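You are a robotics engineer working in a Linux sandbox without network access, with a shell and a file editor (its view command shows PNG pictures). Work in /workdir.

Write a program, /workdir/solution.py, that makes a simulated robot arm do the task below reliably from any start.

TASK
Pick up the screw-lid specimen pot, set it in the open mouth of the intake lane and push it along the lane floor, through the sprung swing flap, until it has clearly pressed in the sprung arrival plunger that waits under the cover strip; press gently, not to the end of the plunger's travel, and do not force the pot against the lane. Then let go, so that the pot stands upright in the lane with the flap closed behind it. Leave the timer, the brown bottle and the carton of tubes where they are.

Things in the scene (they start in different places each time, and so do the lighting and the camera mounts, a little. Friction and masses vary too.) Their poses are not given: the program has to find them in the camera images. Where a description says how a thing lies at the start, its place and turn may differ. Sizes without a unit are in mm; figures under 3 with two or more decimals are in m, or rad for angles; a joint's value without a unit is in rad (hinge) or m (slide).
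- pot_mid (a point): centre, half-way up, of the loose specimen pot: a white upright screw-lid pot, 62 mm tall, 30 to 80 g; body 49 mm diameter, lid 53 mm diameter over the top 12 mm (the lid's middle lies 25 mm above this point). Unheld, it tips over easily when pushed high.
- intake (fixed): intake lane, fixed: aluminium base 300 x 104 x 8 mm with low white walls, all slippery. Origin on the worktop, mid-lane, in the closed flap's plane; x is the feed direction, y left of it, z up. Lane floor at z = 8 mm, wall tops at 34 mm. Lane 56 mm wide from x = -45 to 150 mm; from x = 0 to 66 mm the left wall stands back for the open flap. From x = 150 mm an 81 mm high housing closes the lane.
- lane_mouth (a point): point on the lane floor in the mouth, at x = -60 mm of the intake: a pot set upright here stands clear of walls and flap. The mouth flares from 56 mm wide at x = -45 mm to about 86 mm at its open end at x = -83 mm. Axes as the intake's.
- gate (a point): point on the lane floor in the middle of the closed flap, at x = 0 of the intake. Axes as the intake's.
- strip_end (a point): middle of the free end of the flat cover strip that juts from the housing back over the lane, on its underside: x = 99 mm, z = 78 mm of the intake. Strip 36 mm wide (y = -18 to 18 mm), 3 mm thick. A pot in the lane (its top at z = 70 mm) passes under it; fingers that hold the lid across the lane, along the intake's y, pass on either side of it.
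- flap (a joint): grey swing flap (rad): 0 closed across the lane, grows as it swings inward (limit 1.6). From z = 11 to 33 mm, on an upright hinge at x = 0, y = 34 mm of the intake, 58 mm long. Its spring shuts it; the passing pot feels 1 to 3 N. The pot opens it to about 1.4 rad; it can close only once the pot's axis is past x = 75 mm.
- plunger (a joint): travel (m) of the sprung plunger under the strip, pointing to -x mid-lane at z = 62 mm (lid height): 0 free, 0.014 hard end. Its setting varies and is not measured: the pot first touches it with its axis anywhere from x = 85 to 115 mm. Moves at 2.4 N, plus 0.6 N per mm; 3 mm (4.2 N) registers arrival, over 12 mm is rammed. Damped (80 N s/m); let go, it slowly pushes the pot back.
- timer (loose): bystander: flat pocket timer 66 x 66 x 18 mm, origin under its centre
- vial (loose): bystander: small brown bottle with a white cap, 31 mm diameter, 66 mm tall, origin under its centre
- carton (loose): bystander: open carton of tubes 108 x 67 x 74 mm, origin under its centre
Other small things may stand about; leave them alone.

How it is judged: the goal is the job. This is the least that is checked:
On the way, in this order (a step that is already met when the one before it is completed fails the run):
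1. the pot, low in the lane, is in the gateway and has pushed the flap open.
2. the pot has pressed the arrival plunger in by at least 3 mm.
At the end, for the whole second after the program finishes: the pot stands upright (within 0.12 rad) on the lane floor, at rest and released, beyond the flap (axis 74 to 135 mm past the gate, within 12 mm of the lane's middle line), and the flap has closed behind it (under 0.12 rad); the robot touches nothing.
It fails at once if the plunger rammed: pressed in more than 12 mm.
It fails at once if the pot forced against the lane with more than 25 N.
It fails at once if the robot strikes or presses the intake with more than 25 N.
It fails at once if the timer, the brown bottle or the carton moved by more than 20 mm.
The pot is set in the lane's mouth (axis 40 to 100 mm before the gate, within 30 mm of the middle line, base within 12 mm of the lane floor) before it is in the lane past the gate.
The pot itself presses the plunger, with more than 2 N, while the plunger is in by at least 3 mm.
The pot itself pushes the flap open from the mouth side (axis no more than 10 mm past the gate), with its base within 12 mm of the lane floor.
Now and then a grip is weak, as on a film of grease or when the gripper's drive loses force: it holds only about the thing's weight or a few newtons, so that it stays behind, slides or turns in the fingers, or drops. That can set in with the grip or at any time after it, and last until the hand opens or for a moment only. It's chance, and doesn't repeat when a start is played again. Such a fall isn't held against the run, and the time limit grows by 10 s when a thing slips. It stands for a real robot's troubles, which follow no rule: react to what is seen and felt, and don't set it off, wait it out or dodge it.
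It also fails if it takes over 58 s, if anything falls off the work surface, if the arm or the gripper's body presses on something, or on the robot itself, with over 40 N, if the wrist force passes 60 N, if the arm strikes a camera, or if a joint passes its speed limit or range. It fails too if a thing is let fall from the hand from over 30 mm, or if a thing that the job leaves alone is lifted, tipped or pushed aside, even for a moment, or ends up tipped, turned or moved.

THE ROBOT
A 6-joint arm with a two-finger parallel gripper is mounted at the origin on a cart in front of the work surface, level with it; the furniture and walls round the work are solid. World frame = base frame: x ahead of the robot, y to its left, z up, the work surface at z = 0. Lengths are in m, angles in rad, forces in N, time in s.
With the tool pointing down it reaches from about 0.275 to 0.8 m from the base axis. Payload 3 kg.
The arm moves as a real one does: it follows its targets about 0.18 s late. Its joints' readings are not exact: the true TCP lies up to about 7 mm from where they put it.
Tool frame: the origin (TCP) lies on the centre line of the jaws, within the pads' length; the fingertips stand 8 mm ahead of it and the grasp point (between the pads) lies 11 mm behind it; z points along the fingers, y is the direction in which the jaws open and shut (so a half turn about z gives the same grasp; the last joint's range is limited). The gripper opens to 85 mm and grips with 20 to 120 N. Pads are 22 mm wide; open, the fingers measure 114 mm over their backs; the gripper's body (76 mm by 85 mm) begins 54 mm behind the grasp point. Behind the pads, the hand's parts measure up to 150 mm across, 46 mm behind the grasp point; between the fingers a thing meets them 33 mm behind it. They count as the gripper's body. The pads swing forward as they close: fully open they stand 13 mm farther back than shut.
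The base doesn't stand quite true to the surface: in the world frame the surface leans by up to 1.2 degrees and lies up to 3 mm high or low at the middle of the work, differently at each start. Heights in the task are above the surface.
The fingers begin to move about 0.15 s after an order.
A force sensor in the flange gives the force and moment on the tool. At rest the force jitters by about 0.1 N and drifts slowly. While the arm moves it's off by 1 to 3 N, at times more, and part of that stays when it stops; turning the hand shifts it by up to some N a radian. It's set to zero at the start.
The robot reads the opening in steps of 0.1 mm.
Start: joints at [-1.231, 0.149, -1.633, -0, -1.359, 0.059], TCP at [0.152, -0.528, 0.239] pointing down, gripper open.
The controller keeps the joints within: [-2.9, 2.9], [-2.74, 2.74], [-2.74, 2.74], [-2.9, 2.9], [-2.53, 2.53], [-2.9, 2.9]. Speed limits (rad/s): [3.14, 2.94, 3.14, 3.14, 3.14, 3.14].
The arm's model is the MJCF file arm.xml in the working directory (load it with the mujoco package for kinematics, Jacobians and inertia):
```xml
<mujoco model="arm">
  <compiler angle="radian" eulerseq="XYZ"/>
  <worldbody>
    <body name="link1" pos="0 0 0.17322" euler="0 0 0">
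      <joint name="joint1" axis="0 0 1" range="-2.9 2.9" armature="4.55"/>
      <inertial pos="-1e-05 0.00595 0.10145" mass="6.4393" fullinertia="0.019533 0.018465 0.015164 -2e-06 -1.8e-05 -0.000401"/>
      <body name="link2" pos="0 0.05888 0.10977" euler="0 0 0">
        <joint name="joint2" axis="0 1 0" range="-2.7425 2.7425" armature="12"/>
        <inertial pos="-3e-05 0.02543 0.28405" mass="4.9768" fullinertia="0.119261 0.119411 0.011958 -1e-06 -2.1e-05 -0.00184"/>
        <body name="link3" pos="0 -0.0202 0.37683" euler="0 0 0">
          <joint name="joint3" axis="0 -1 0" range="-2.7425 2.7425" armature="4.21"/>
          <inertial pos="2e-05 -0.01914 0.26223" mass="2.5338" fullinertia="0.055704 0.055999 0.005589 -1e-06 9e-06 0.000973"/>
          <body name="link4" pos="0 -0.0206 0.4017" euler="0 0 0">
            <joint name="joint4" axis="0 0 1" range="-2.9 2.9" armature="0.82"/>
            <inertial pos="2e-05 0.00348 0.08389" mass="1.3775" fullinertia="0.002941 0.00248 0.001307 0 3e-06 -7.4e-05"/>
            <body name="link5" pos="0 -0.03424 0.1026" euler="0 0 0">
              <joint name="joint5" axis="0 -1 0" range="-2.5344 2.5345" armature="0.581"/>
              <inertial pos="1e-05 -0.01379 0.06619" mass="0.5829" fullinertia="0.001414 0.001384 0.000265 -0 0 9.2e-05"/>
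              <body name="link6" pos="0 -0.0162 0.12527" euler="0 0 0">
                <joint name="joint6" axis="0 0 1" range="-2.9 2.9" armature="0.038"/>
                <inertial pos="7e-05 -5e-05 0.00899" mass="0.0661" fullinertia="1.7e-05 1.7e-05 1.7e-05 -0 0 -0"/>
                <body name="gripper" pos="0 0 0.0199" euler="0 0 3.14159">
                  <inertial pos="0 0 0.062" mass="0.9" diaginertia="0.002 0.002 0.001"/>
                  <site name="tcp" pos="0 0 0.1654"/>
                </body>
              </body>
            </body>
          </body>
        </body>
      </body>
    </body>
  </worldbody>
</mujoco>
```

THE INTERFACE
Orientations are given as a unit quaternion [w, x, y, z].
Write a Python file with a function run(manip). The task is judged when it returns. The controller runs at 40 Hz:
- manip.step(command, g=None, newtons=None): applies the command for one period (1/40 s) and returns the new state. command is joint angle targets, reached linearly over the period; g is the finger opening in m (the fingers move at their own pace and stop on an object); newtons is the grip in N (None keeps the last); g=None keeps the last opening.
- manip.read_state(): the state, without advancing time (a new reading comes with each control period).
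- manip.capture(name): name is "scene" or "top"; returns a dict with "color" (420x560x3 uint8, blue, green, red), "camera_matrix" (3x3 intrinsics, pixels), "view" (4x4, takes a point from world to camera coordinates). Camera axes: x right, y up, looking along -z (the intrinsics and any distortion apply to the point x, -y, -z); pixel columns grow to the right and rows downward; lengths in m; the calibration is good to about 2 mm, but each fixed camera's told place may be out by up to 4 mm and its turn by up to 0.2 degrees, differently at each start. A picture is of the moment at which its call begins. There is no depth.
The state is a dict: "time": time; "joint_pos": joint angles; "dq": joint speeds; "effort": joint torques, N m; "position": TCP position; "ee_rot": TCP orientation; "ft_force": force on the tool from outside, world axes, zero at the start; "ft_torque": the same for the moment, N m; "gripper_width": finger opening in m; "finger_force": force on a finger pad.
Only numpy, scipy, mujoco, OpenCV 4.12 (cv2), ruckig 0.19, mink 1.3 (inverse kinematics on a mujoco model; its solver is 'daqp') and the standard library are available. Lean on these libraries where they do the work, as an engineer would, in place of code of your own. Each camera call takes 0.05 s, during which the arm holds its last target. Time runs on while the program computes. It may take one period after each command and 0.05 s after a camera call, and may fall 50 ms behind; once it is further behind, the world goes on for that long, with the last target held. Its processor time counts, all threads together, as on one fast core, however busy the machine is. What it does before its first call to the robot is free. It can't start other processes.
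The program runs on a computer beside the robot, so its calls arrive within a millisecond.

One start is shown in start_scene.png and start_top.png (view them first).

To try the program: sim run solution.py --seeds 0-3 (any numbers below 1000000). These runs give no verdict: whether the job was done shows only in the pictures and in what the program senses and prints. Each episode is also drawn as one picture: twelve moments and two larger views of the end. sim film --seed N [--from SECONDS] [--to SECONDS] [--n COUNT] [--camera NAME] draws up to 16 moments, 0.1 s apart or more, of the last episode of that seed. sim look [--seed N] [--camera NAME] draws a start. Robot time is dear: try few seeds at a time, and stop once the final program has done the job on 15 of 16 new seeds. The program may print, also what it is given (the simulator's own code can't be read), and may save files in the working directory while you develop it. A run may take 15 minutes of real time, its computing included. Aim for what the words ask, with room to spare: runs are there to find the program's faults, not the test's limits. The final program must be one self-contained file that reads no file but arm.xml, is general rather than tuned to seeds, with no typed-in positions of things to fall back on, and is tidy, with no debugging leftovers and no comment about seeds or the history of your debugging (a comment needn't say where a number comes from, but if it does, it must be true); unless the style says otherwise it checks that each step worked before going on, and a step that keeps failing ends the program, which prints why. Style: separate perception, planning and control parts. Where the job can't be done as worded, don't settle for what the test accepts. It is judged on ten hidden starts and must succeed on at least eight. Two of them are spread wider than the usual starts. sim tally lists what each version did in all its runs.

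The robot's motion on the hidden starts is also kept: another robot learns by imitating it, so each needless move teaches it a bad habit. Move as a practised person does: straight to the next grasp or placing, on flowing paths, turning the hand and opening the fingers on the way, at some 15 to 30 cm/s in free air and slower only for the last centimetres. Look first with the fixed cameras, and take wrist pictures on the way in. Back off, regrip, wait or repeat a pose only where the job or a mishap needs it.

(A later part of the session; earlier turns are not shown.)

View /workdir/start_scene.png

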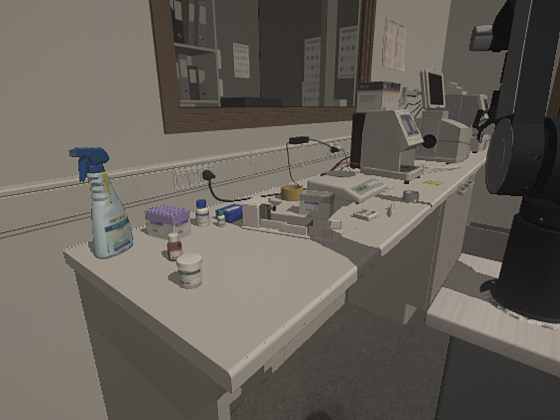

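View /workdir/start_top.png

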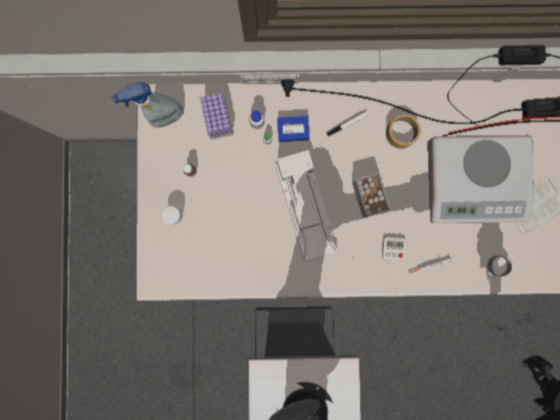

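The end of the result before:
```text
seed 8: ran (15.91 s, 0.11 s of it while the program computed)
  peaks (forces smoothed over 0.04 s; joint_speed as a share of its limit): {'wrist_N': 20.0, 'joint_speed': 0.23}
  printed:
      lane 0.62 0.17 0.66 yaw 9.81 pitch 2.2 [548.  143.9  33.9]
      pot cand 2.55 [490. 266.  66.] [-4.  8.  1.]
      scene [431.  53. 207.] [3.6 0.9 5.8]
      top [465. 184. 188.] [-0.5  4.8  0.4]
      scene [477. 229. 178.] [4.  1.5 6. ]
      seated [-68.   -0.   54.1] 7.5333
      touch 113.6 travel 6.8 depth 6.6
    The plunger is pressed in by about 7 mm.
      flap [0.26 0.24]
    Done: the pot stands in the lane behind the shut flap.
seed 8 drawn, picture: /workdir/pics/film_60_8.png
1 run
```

```bash
cd /workdir && python plot.py 8:6.5:11
```

View /workdir/pics/p.png

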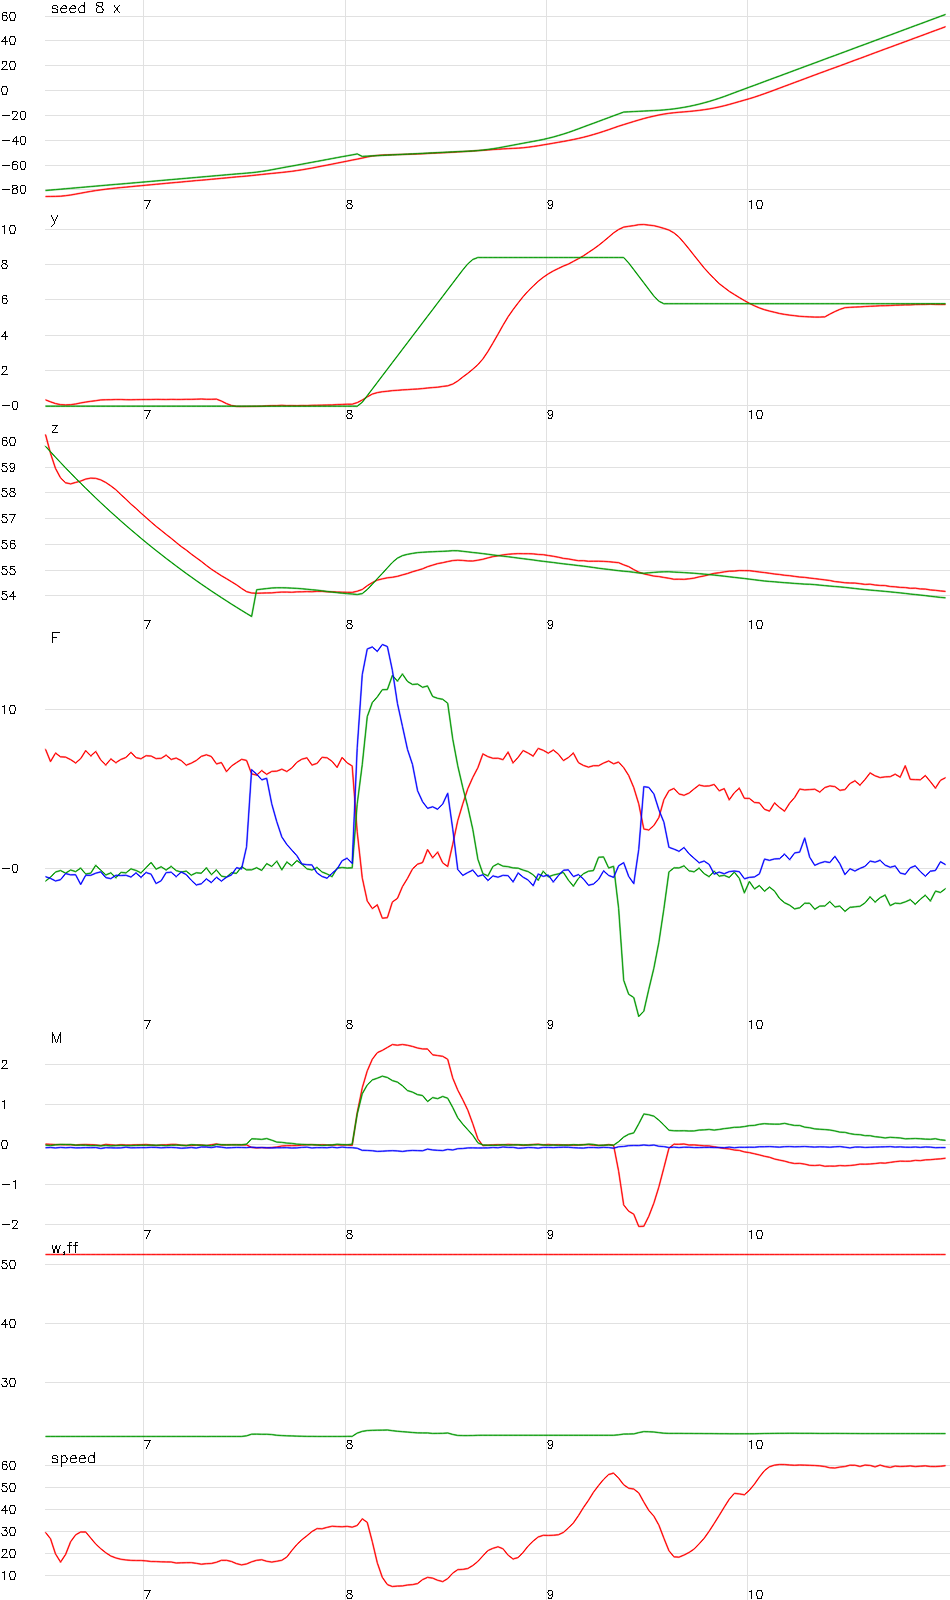

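```bash
cd /workdir && grep -v '#DBG' x.py > solution.py && python - <<'E'
import ast,re
src=open('solution.py').read()
t=ast.parse(src)
names=set()
for n in ast.walk(t):
    if isinstance(n,(ast.FunctionDef,ast.ClassDef)): names.add(n.name)
    if isinstance(n,ast.Name) and isinstance(n.ctx,ast.Store): names.add(n.id)
    if isinstance(n,ast.alias): names.add(n.asname or n.name)
    if isinstance(n,ast.Attribute) and isinstance(n.ctx,ast.Store): names.add(n.attr)
print([n for n in names if len(re.findall(r'\b'+n+r'\b',src))<2])
print(max(map(len,src.splitlines())), re.findall(r'.*(?:seed|DBG|note\().*',src))
print(*re.findall(r'.*print\(.*',src),sep='\n')
E
sim run solution.py --seeds 100-103
```

```text
['max_acceleration', 'minimum_duration', 'target_velocity', 'max_velocity', 'max_jerk', 'min_acceleration', 'target_position']
119 []
            print("The grip is faltering.")
                print(f"The plunger is pressed in by about {1000 * depth:.0f} mm.")
                print("The pot slid in the fingers against the plunger.")
                print(f"Mishap: {mishap}.")
        print("Done: the pot stands in the lane behind the shut flap.")
        print(f"Stopped: {failure}.")
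seed 100: ran (15.96 s, 0.43 s of it while the program computed)
  peaks (forces smoothed over 0.04 s; joint_speed as a share of its limit): {'wrist_N': 10.58, 'joint_speed': 0.23}
  printed:
    The plunger is pressed in by about 7 mm.
    Done: the pot stands in the lane behind the shut flap.
seed 101: ran (18.65 s, 0.5 s of it while the program computed)
  peaks (forces smoothed over 0.04 s; joint_speed as a share of its limit): {'wrist_N': 11.05, 'joint_speed': 0.25}
  printed:
    The grip is faltering.
    The plunger is pressed in by about 6 mm.
    Done: the pot stands in the lane behind the shut flap.
seed 102: ran (15.63 s, 0.53 s of it while the program computed)
  peaks (forces smoothed over 0.04 s; joint_speed as a share of its limit): {'wrist_N': 13.25, 'joint_speed': 0.24}
  printed:
    The plunger is pressed in by about 7 mm.
    Done: the pot stands in the lane behind the shut flap.
seed 103: ran (14.22 s, 0.27 s of it while the program computed)
  peaks (forces smoothed over 0.04 s; joint_speed as a share of its limit): {'wrist_N': 12.43, 'joint_speed': 0.24}
  printed:
    The plunger is pressed in by about 7 mm.
    Done: the pot stands in the lane behind the shut flap.
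seed 100 drawn, picture: /workdir/pics/film_64_100.png
seed 101 drawn, picture: /workdir/pics/film_64_101.png
seed 102 drawn, picture: /workdir/pics/film_64_102.png
seed 103 drawn, picture: /workdir/pics/film_64_103.png
4 run
```

View /workdir/pics/film_64_101.png

```bash
cd /workdir && cat tf.py; python -c "
import cv2;print(cv2.imread('pics/film_64_101.png').shape)"; sim film --help
```

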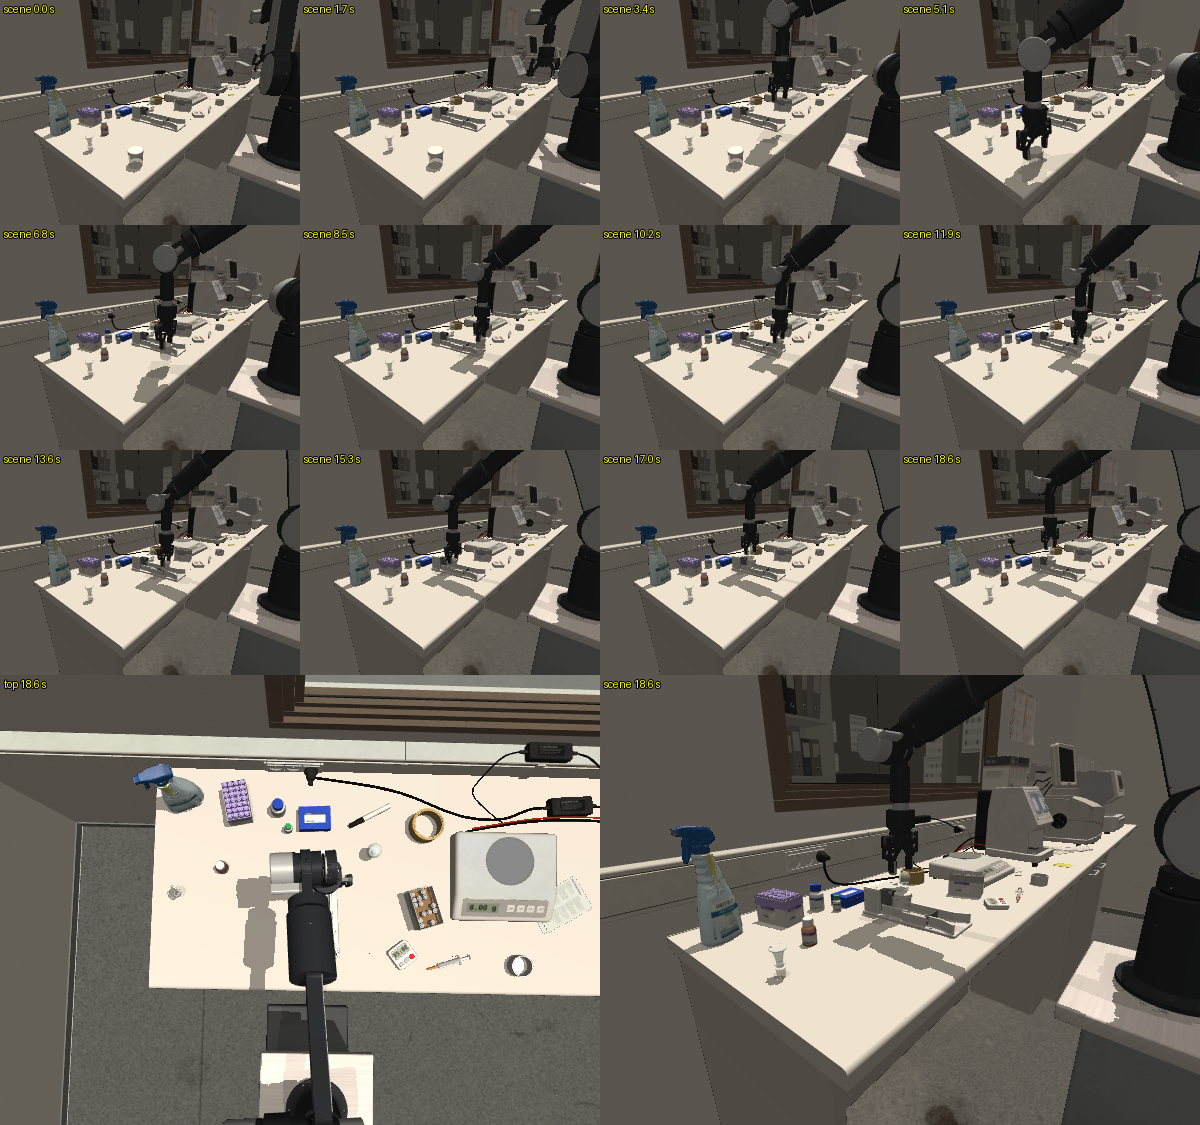

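```text
import pickle,sys,io,contextlib
exec(open('x.py').read())
tl=[]
for s in map(int,sys.argv[1:]):
    d=pickle.load(open(f'data/s{s}.pkl','rb'));P0={n:Picture(d[n]) for n in ('top','scene')}
    with contextlib.redirect_stdout(io.StringIO()): S=Survey(P0,sight_lane(**P0))
    lane=S.lane;n=[k for i,k in d['notes'] if 'O' in k][0]
    nm,st,c=[x for x in d['shots'] if x[0]=='scene'][-1];x=((st['position']-n['O'])@n['A'])[0]
    o=[]
    for p in (P0['scene'],Picture(c)):
        xs=np.arange(.075,.125,.001);lids=S.as_told('scene',lane.to_world(np.c_[xs,0*xs,0*xs+.07]));pt,tg=pot_edges(p,lids[20]);k=pt[:,2]>-.022
        a=np.max([p.edge_agreement(lids[:,None]+pt[k]+dz*UP,tg[k]) for dz in (-.002,-.001,0,.001,.002)],0);o.append((a.max().round(2).item(),round(xs[a.argmax()]*1e3)))
    print(s,round(x*1e3),o)
    u,v=p.project(lids[20]).astype(int);w=40;h=30;k=6;v+=6
    tl.append(cv2.resize(cv2.getRectSubPix(p.color,(2*w,2*h),(u-.5,v-.5)),None,fx=k,fy=k,interpolation=cv2.INTER_CUBIC))
tl+=[tl[0]*0]*(-len(tl)%4)
cv2.imwrite('pics/z.png',np.vstack([np.hstack(tl[i:i+4]) for i in range(0,len(tl),4)]))
(1125, 1200, 3)
usage: sim film [-h] [--seed SEED] [--from START] [--to STOP] [--n N]
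                [--camera CAMERA]

options:
  -h, --help       show this help message and exit
  --seed SEED
  --from START
  --to STOP
  --n N
  --camera CAMERA
```

```bash
cd /workdir && sim run solution.py --seeds 104-107
```

```text
seed 104: ran (16.62 s, 0.47 s of it while the program computed)
  peaks (forces smoothed over 0.04 s; joint_speed as a share of its limit): {'wrist_N': 12.02, 'joint_speed': 0.23}
  printed:
    The plunger is pressed in by about 8 mm.
    Done: the pot stands in the lane behind the shut flap.
seed 105: ran (20.22 s, 0.5 s of it while the program computed)
  peaks (forces smoothed over 0.04 s; joint_speed as a share of its limit): {'wrist_N': 12.26, 'joint_speed': 0.23}
  printed:
    The grip is faltering.
    Mishap: the pot slipped out of the fingers.
    The plunger is pressed in by about 7 mm.
    Done: the pot stands in the lane behind the shut flap.
seed 106: ran (15.7 s, 0.45 s of it while the program computed)
  peaks (forces smoothed over 0.04 s; joint_speed as a share of its limit): {'wrist_N': 12.64, 'joint_speed': 0.24}
  printed:
    The plunger is pressed in by about 7 mm.
    Done: the pot stands in the lane behind the shut flap.
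seed 107: ran (14.89 s, 0.47 s of it while the program computed)
  peaks (forces smoothed over 0.04 s; joint_speed as a share of its limit): {'wrist_N': 11.16, 'joint_speed': 0.23}
  printed:
    The plunger is pressed in by about 7 mm.
    Done: the pot stands in the lane behind the shut flap.
seed 104 drawn, picture: /workdir/pics/film_68_104.png
seed 105 drawn, picture: /workdir/pics/film_68_105.png
seed 106 drawn, picture: /workdir/pics/film_68_106.png
seed 107 drawn, picture: /workdir/pics/film_68_107.png
4 run
```

```bash
cd /workdir && cat > ends.py <<'E'
import sys,glob,cv2,numpy as np
tl=[]
for s in sys.argv[1:]:
    im=cv2.imread(sorted(glob.glob(f'pics/film_*_{s}.png'))[-1])[675:,600:]
    t=cv2.resize(im[165:305,190:400],None,fx=3.6,fy=3.6,interpolation=cv2.INTER_CUBIC)
    cv2.putText(t,s,(5,25),0,.9,(0,255,255),2);tl.append(t)
cv2.imwrite('pics/z.png',np.vstack([np.hstack(tl[i:i+2]) for i in range(0,len(tl),2)]))
E
python ends.py 100 101 102 103 104 105 106 107; sim film --seed 105 --from 4.5 --to 12 --n 16
```

View /workdir/pics/z.png

```text
picture: /workdir/pics/part_2_105.png
```

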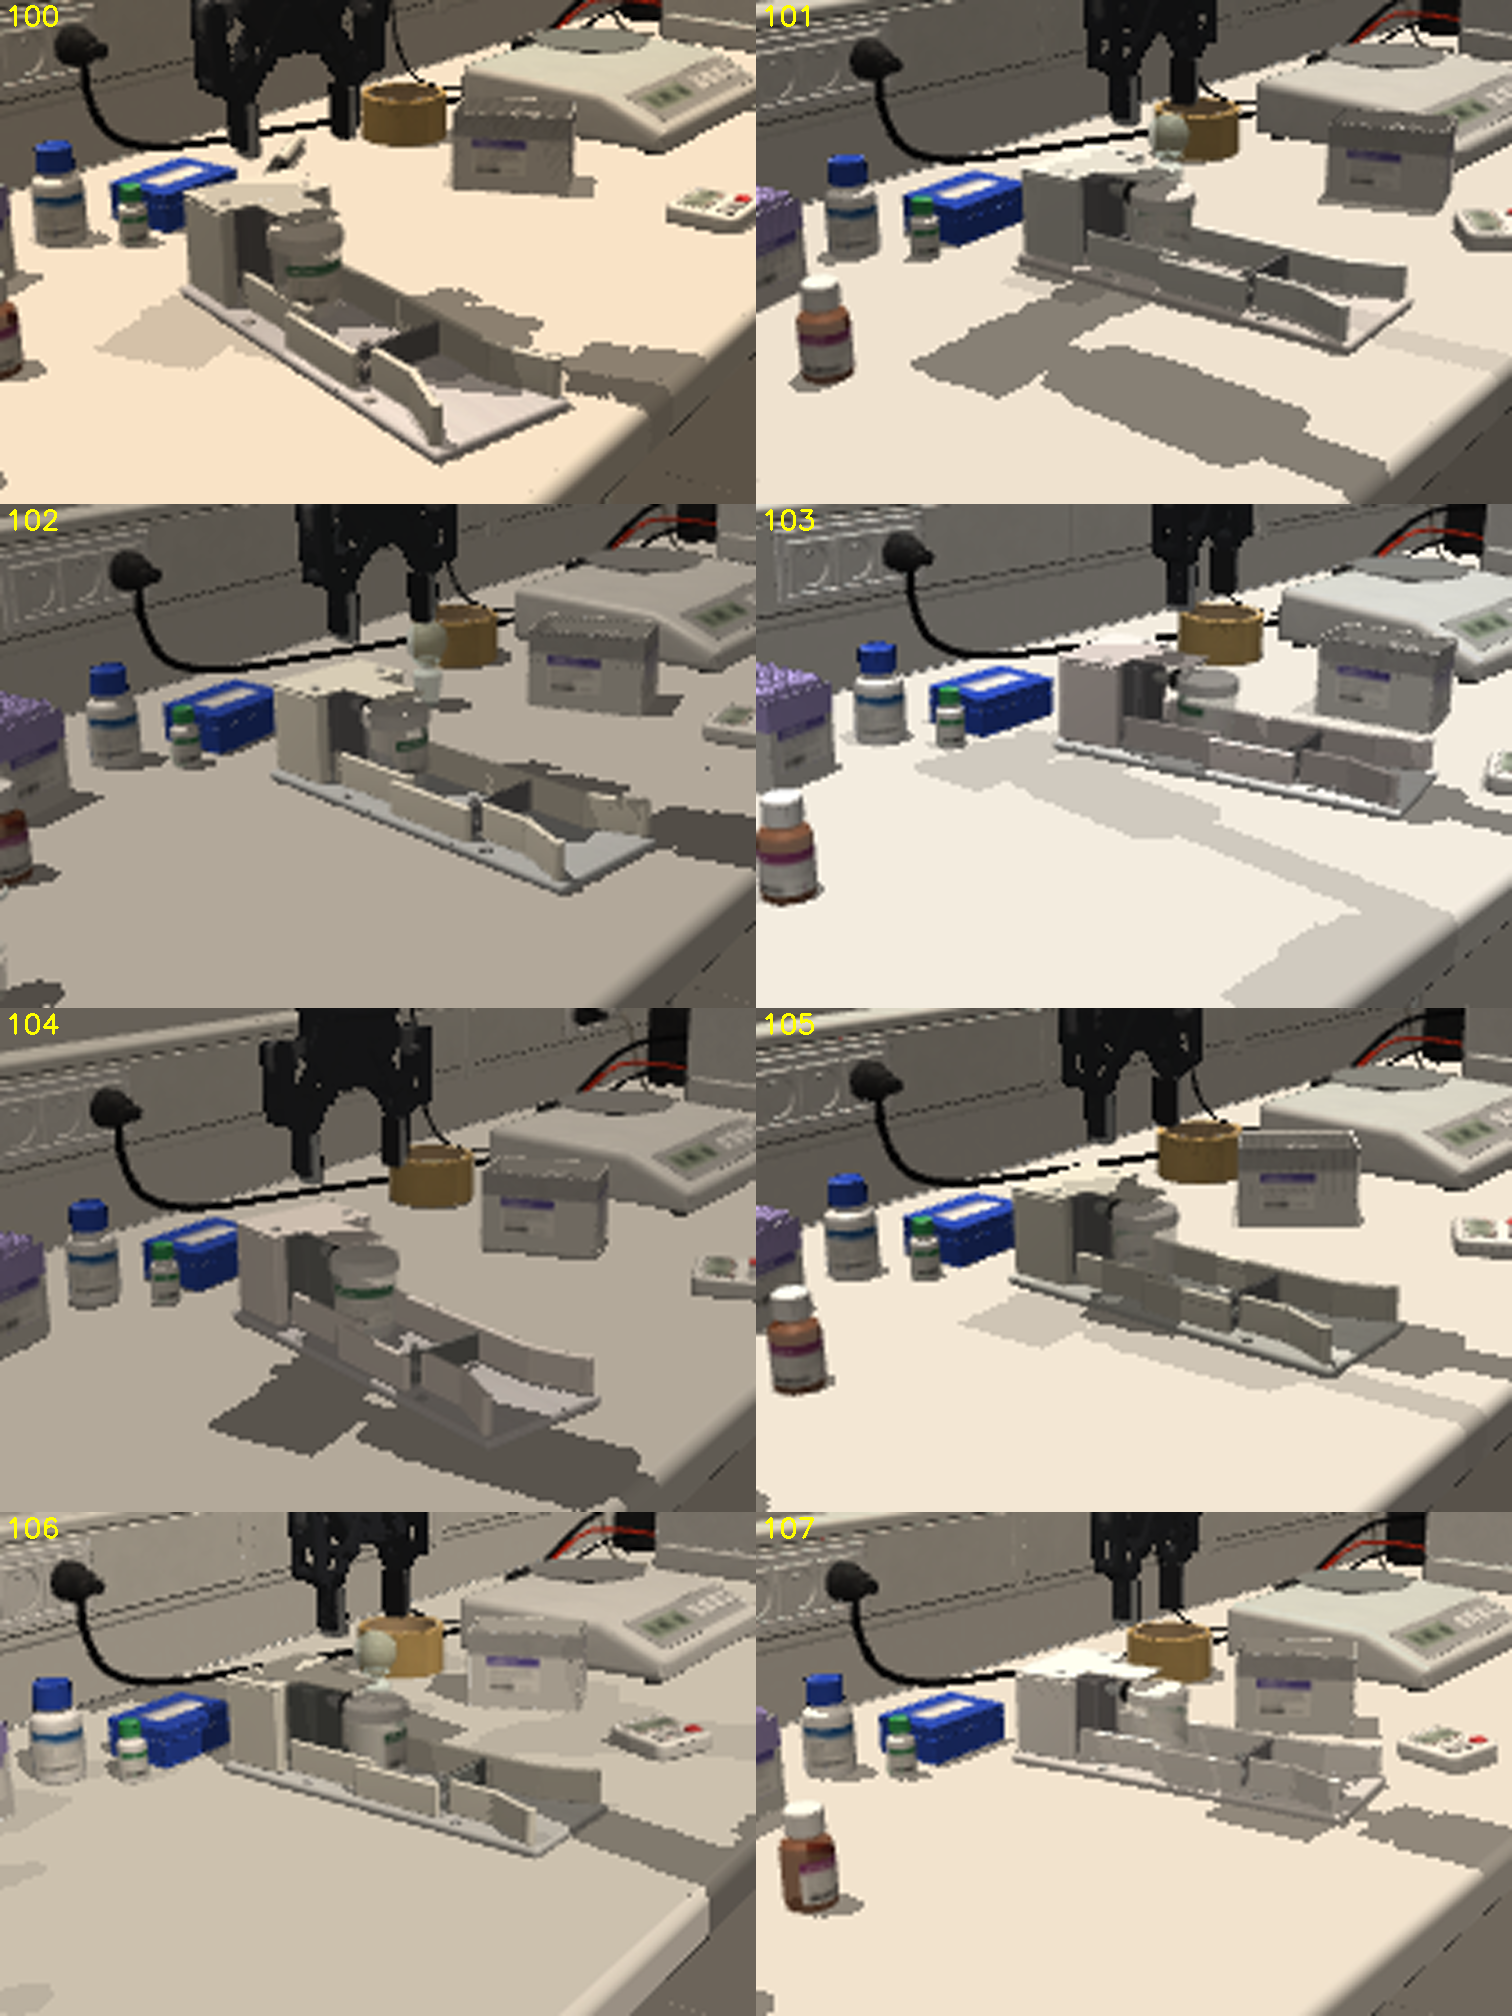

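View /workdir/pics/part_2_105.png

```bash
cd /workdir && sim run solution.py --seeds 108-111
```

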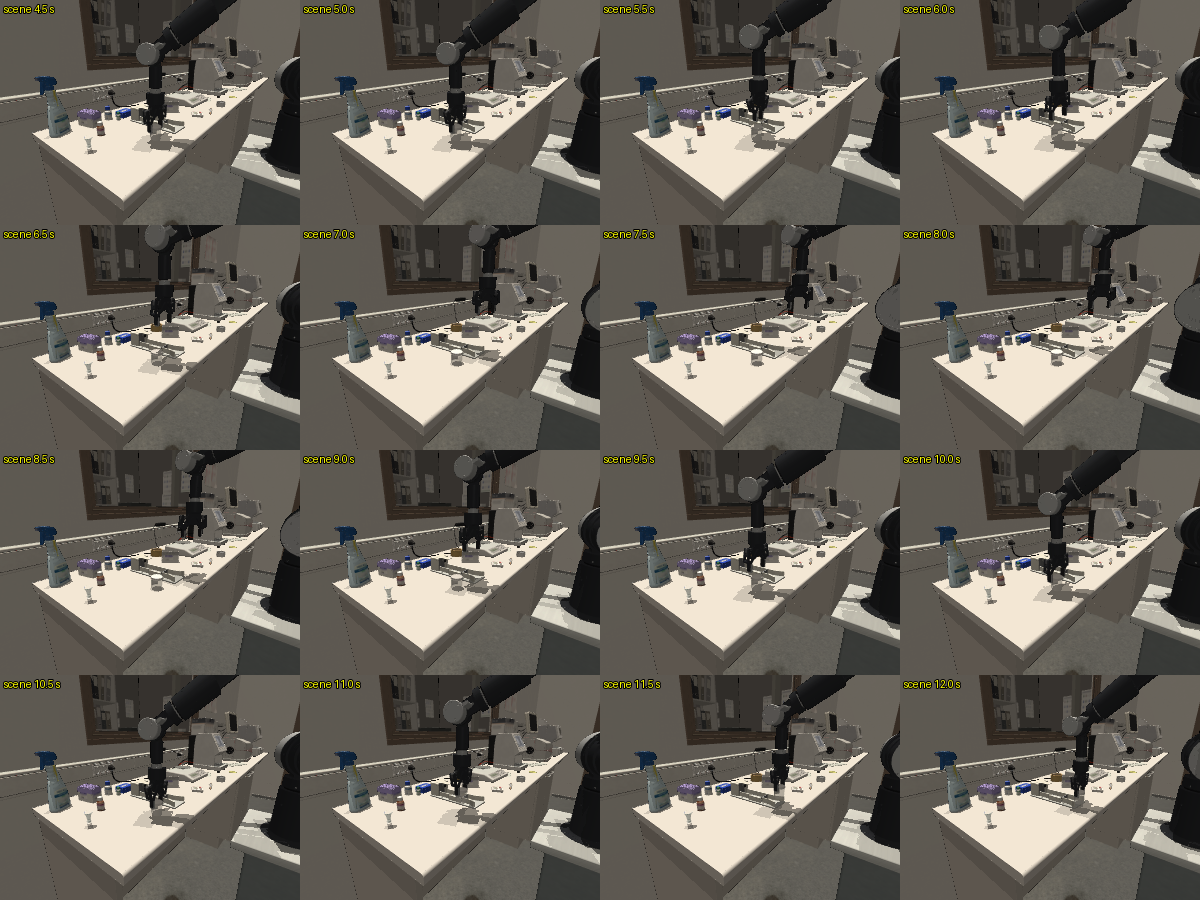

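```text
seed 108: ran (15.55 s, 0.62 s of it while the program computed)
  peaks (forces smoothed over 0.04 s; joint_speed as a share of its limit): {'wrist_N': 12.87, 'joint_speed': 0.24}
  printed:
    The plunger is pressed in by about 7 mm.
    Done: the pot stands in the lane behind the shut flap.
seed 109: ran (15.37 s, 0.22 s of it while the program computed)
  peaks (forces smoothed over 0.04 s; joint_speed as a share of its limit): {'wrist_N': 11.66, 'joint_speed': 0.24}
  printed:
    The plunger is pressed in by about 7 mm.
    Done: the pot stands in the lane behind the shut flap.
seed 110: ran (22.53 s, 0.56 s of it while the program computed)
  peaks (forces smoothed over 0.04 s; joint_speed as a share of its limit): {'wrist_N': 11.27, 'joint_speed': 0.24}
  printed:
    The grip is faltering.
    Mishap: the pot slipped out of the fingers.
    The plunger is pressed in by about 7 mm.
    Done: the pot stands in the lane behind the shut flap.
seed 111: ran (14.77 s, 0.57 s of it while the program computed)
  peaks (forces smoothed over 0.04 s; joint_speed as a share of its limit): {'wrist_N': 12.32, 'joint_speed': 0.24}
  printed:
    The plunger is pressed in by about 8 mm.
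    Done: the pot stands in the lane behind the shut flap.
seed 108 drawn, picture: /workdir/pics/film_72_108.png
seed 109 drawn, picture: /workdir/pics/film_72_109.png
seed 110 drawn, picture: /workdir/pics/film_72_110.png
seed 111 drawn, picture: /workdir/pics/film_72_111.png
4 run
```

```bash
cd /workdir && sim run solution.py --seeds 112-115; python ends.py 108 109 110 111 112 113 114 115; sim tally | tail -3
```

View /workdir/pics/z.png

View /workdir/pics/film_72_110.png

```text
seed 112: ran (14.76 s, 0.53 s of it while the program computed)
  peaks (forces smoothed over 0.04 s; joint_speed as a share of its limit): {'wrist_N': 12.14, 'joint_speed': 0.24}
  printed:
    The plunger is pressed in by about 7 mm.
    Done: the pot stands in the lane behind the shut flap.
seed 113: ran (17.05 s, 0.45 s of it while the program computed)
  peaks (forces smoothed over 0.04 s; joint_speed as a share of its limit): {'wrist_N': 11.26, 'joint_speed': 0.24}
  printed:
    The plunger is pressed in by about 7 mm.
    Done: the pot stands in the lane behind the shut flap.
seed 114: ran (15.49 s, 0.47 s of it while the program computed)
  peaks (forces smoothed over 0.04 s; joint_speed as a share of its limit): {'wrist_N': 11.16, 'joint_speed': 0.24}
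  printed:
    The plunger is pressed in by about 7 mm.
    Done: the pot stands in the lane behind the shut flap.
seed 115: ran (14.46 s, 0.38 s of it while the program computed)
  peaks (forces smoothed over 0.04 s; joint_speed as a share of its limit): {'wrist_N': 12.12, 'joint_speed': 0.24}
  printed:
    The plunger is pressed in by about 8 mm.
    Done: the pot stands in the lane behind the shut flap.
seed 112 drawn, picture: /workdir/pics/film_76_112.png
seed 113 drawn, picture: /workdir/pics/film_76_113.png
seed 114 drawn, picture: /workdir/pics/film_76_114.png
seed 115 drawn, picture: /workdir/pics/film_76_115.png
4 run
version 13, xi.py: 4 runs, on seeds 8-10,17; peak wrist force 23 N, highest fall 0 mm, largest shift of a thing to be left alone 0 mm
version 14, xi.py: 1 runs, on seeds 8; peak wrist force 20 N, highest fall 0 mm, largest shift of a thing to be left alone 0 mm
version 15, solution.py as it stands: 16 runs, on seeds 100-115; peak wrist force 13 N, highest fall 0 mm, largest shift of a thing to be left alone 0 mm
```

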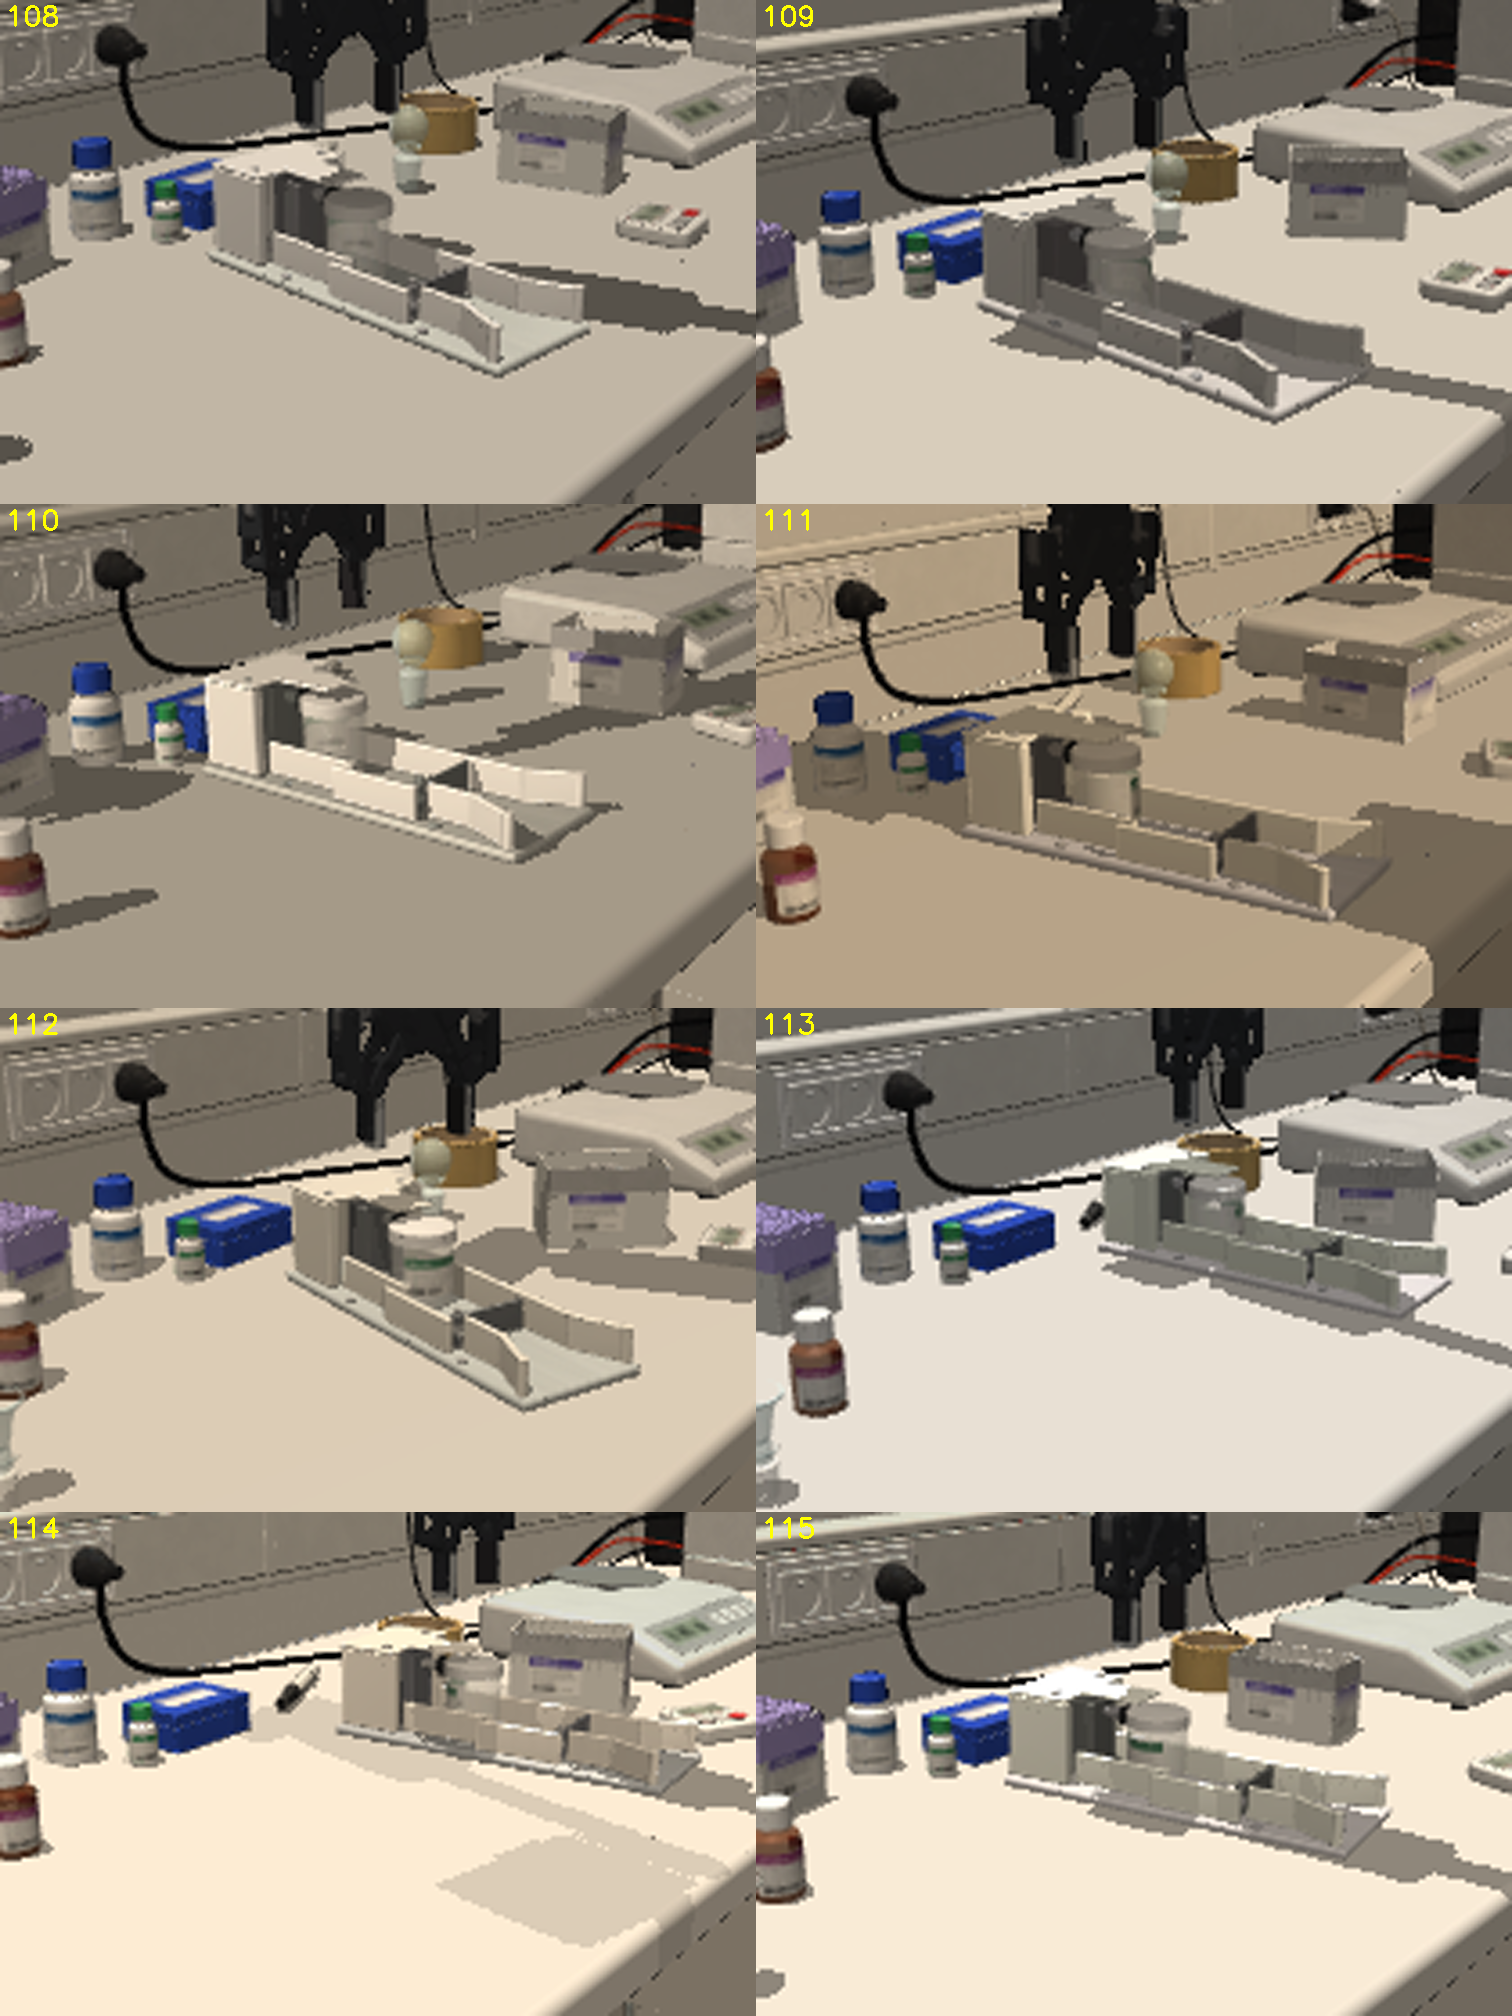

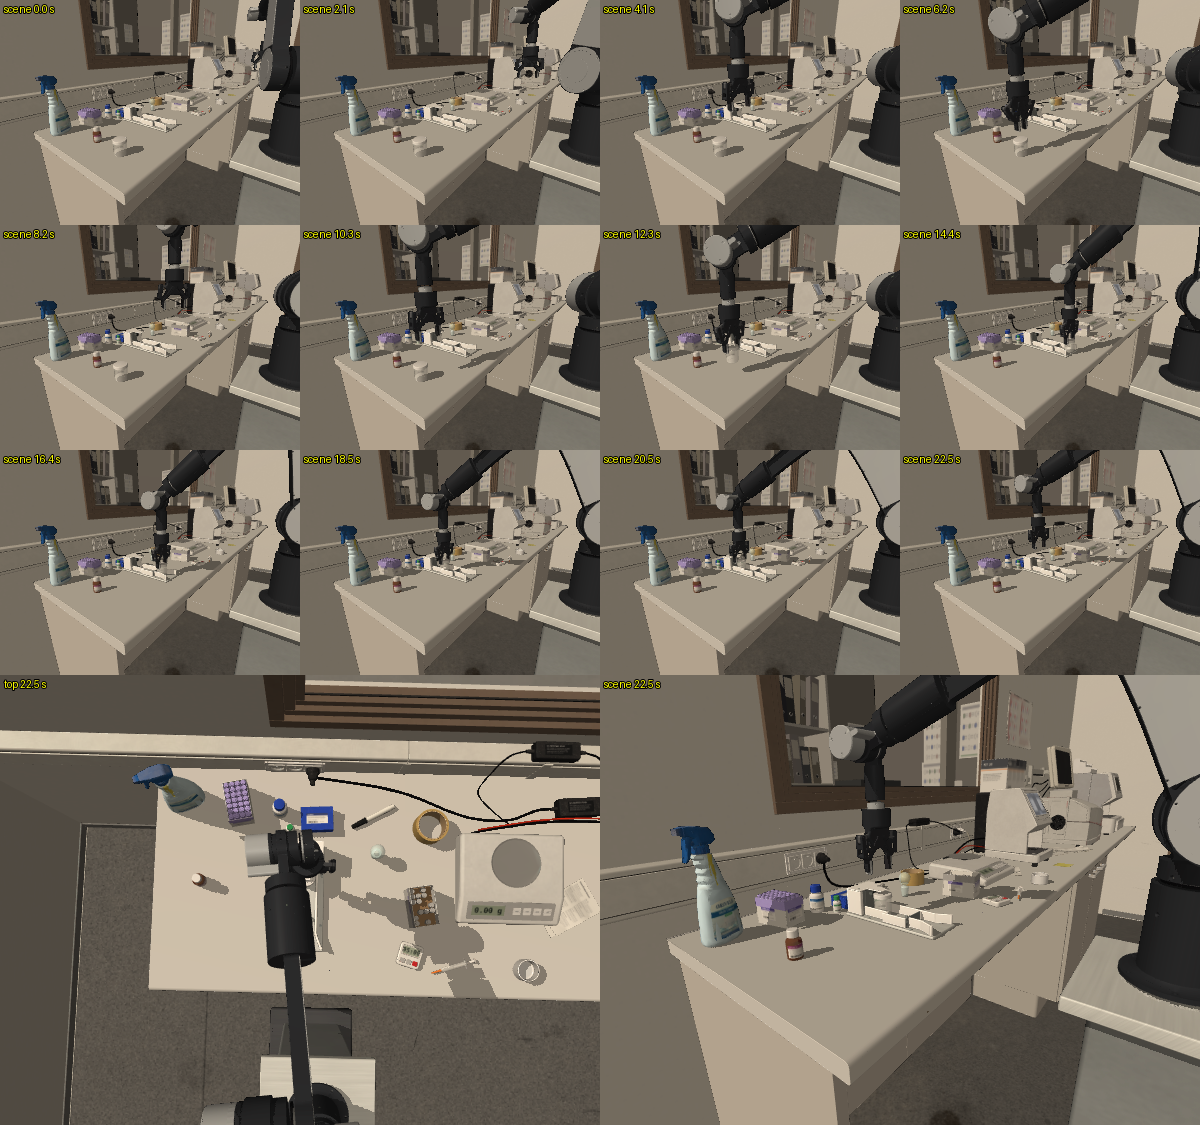

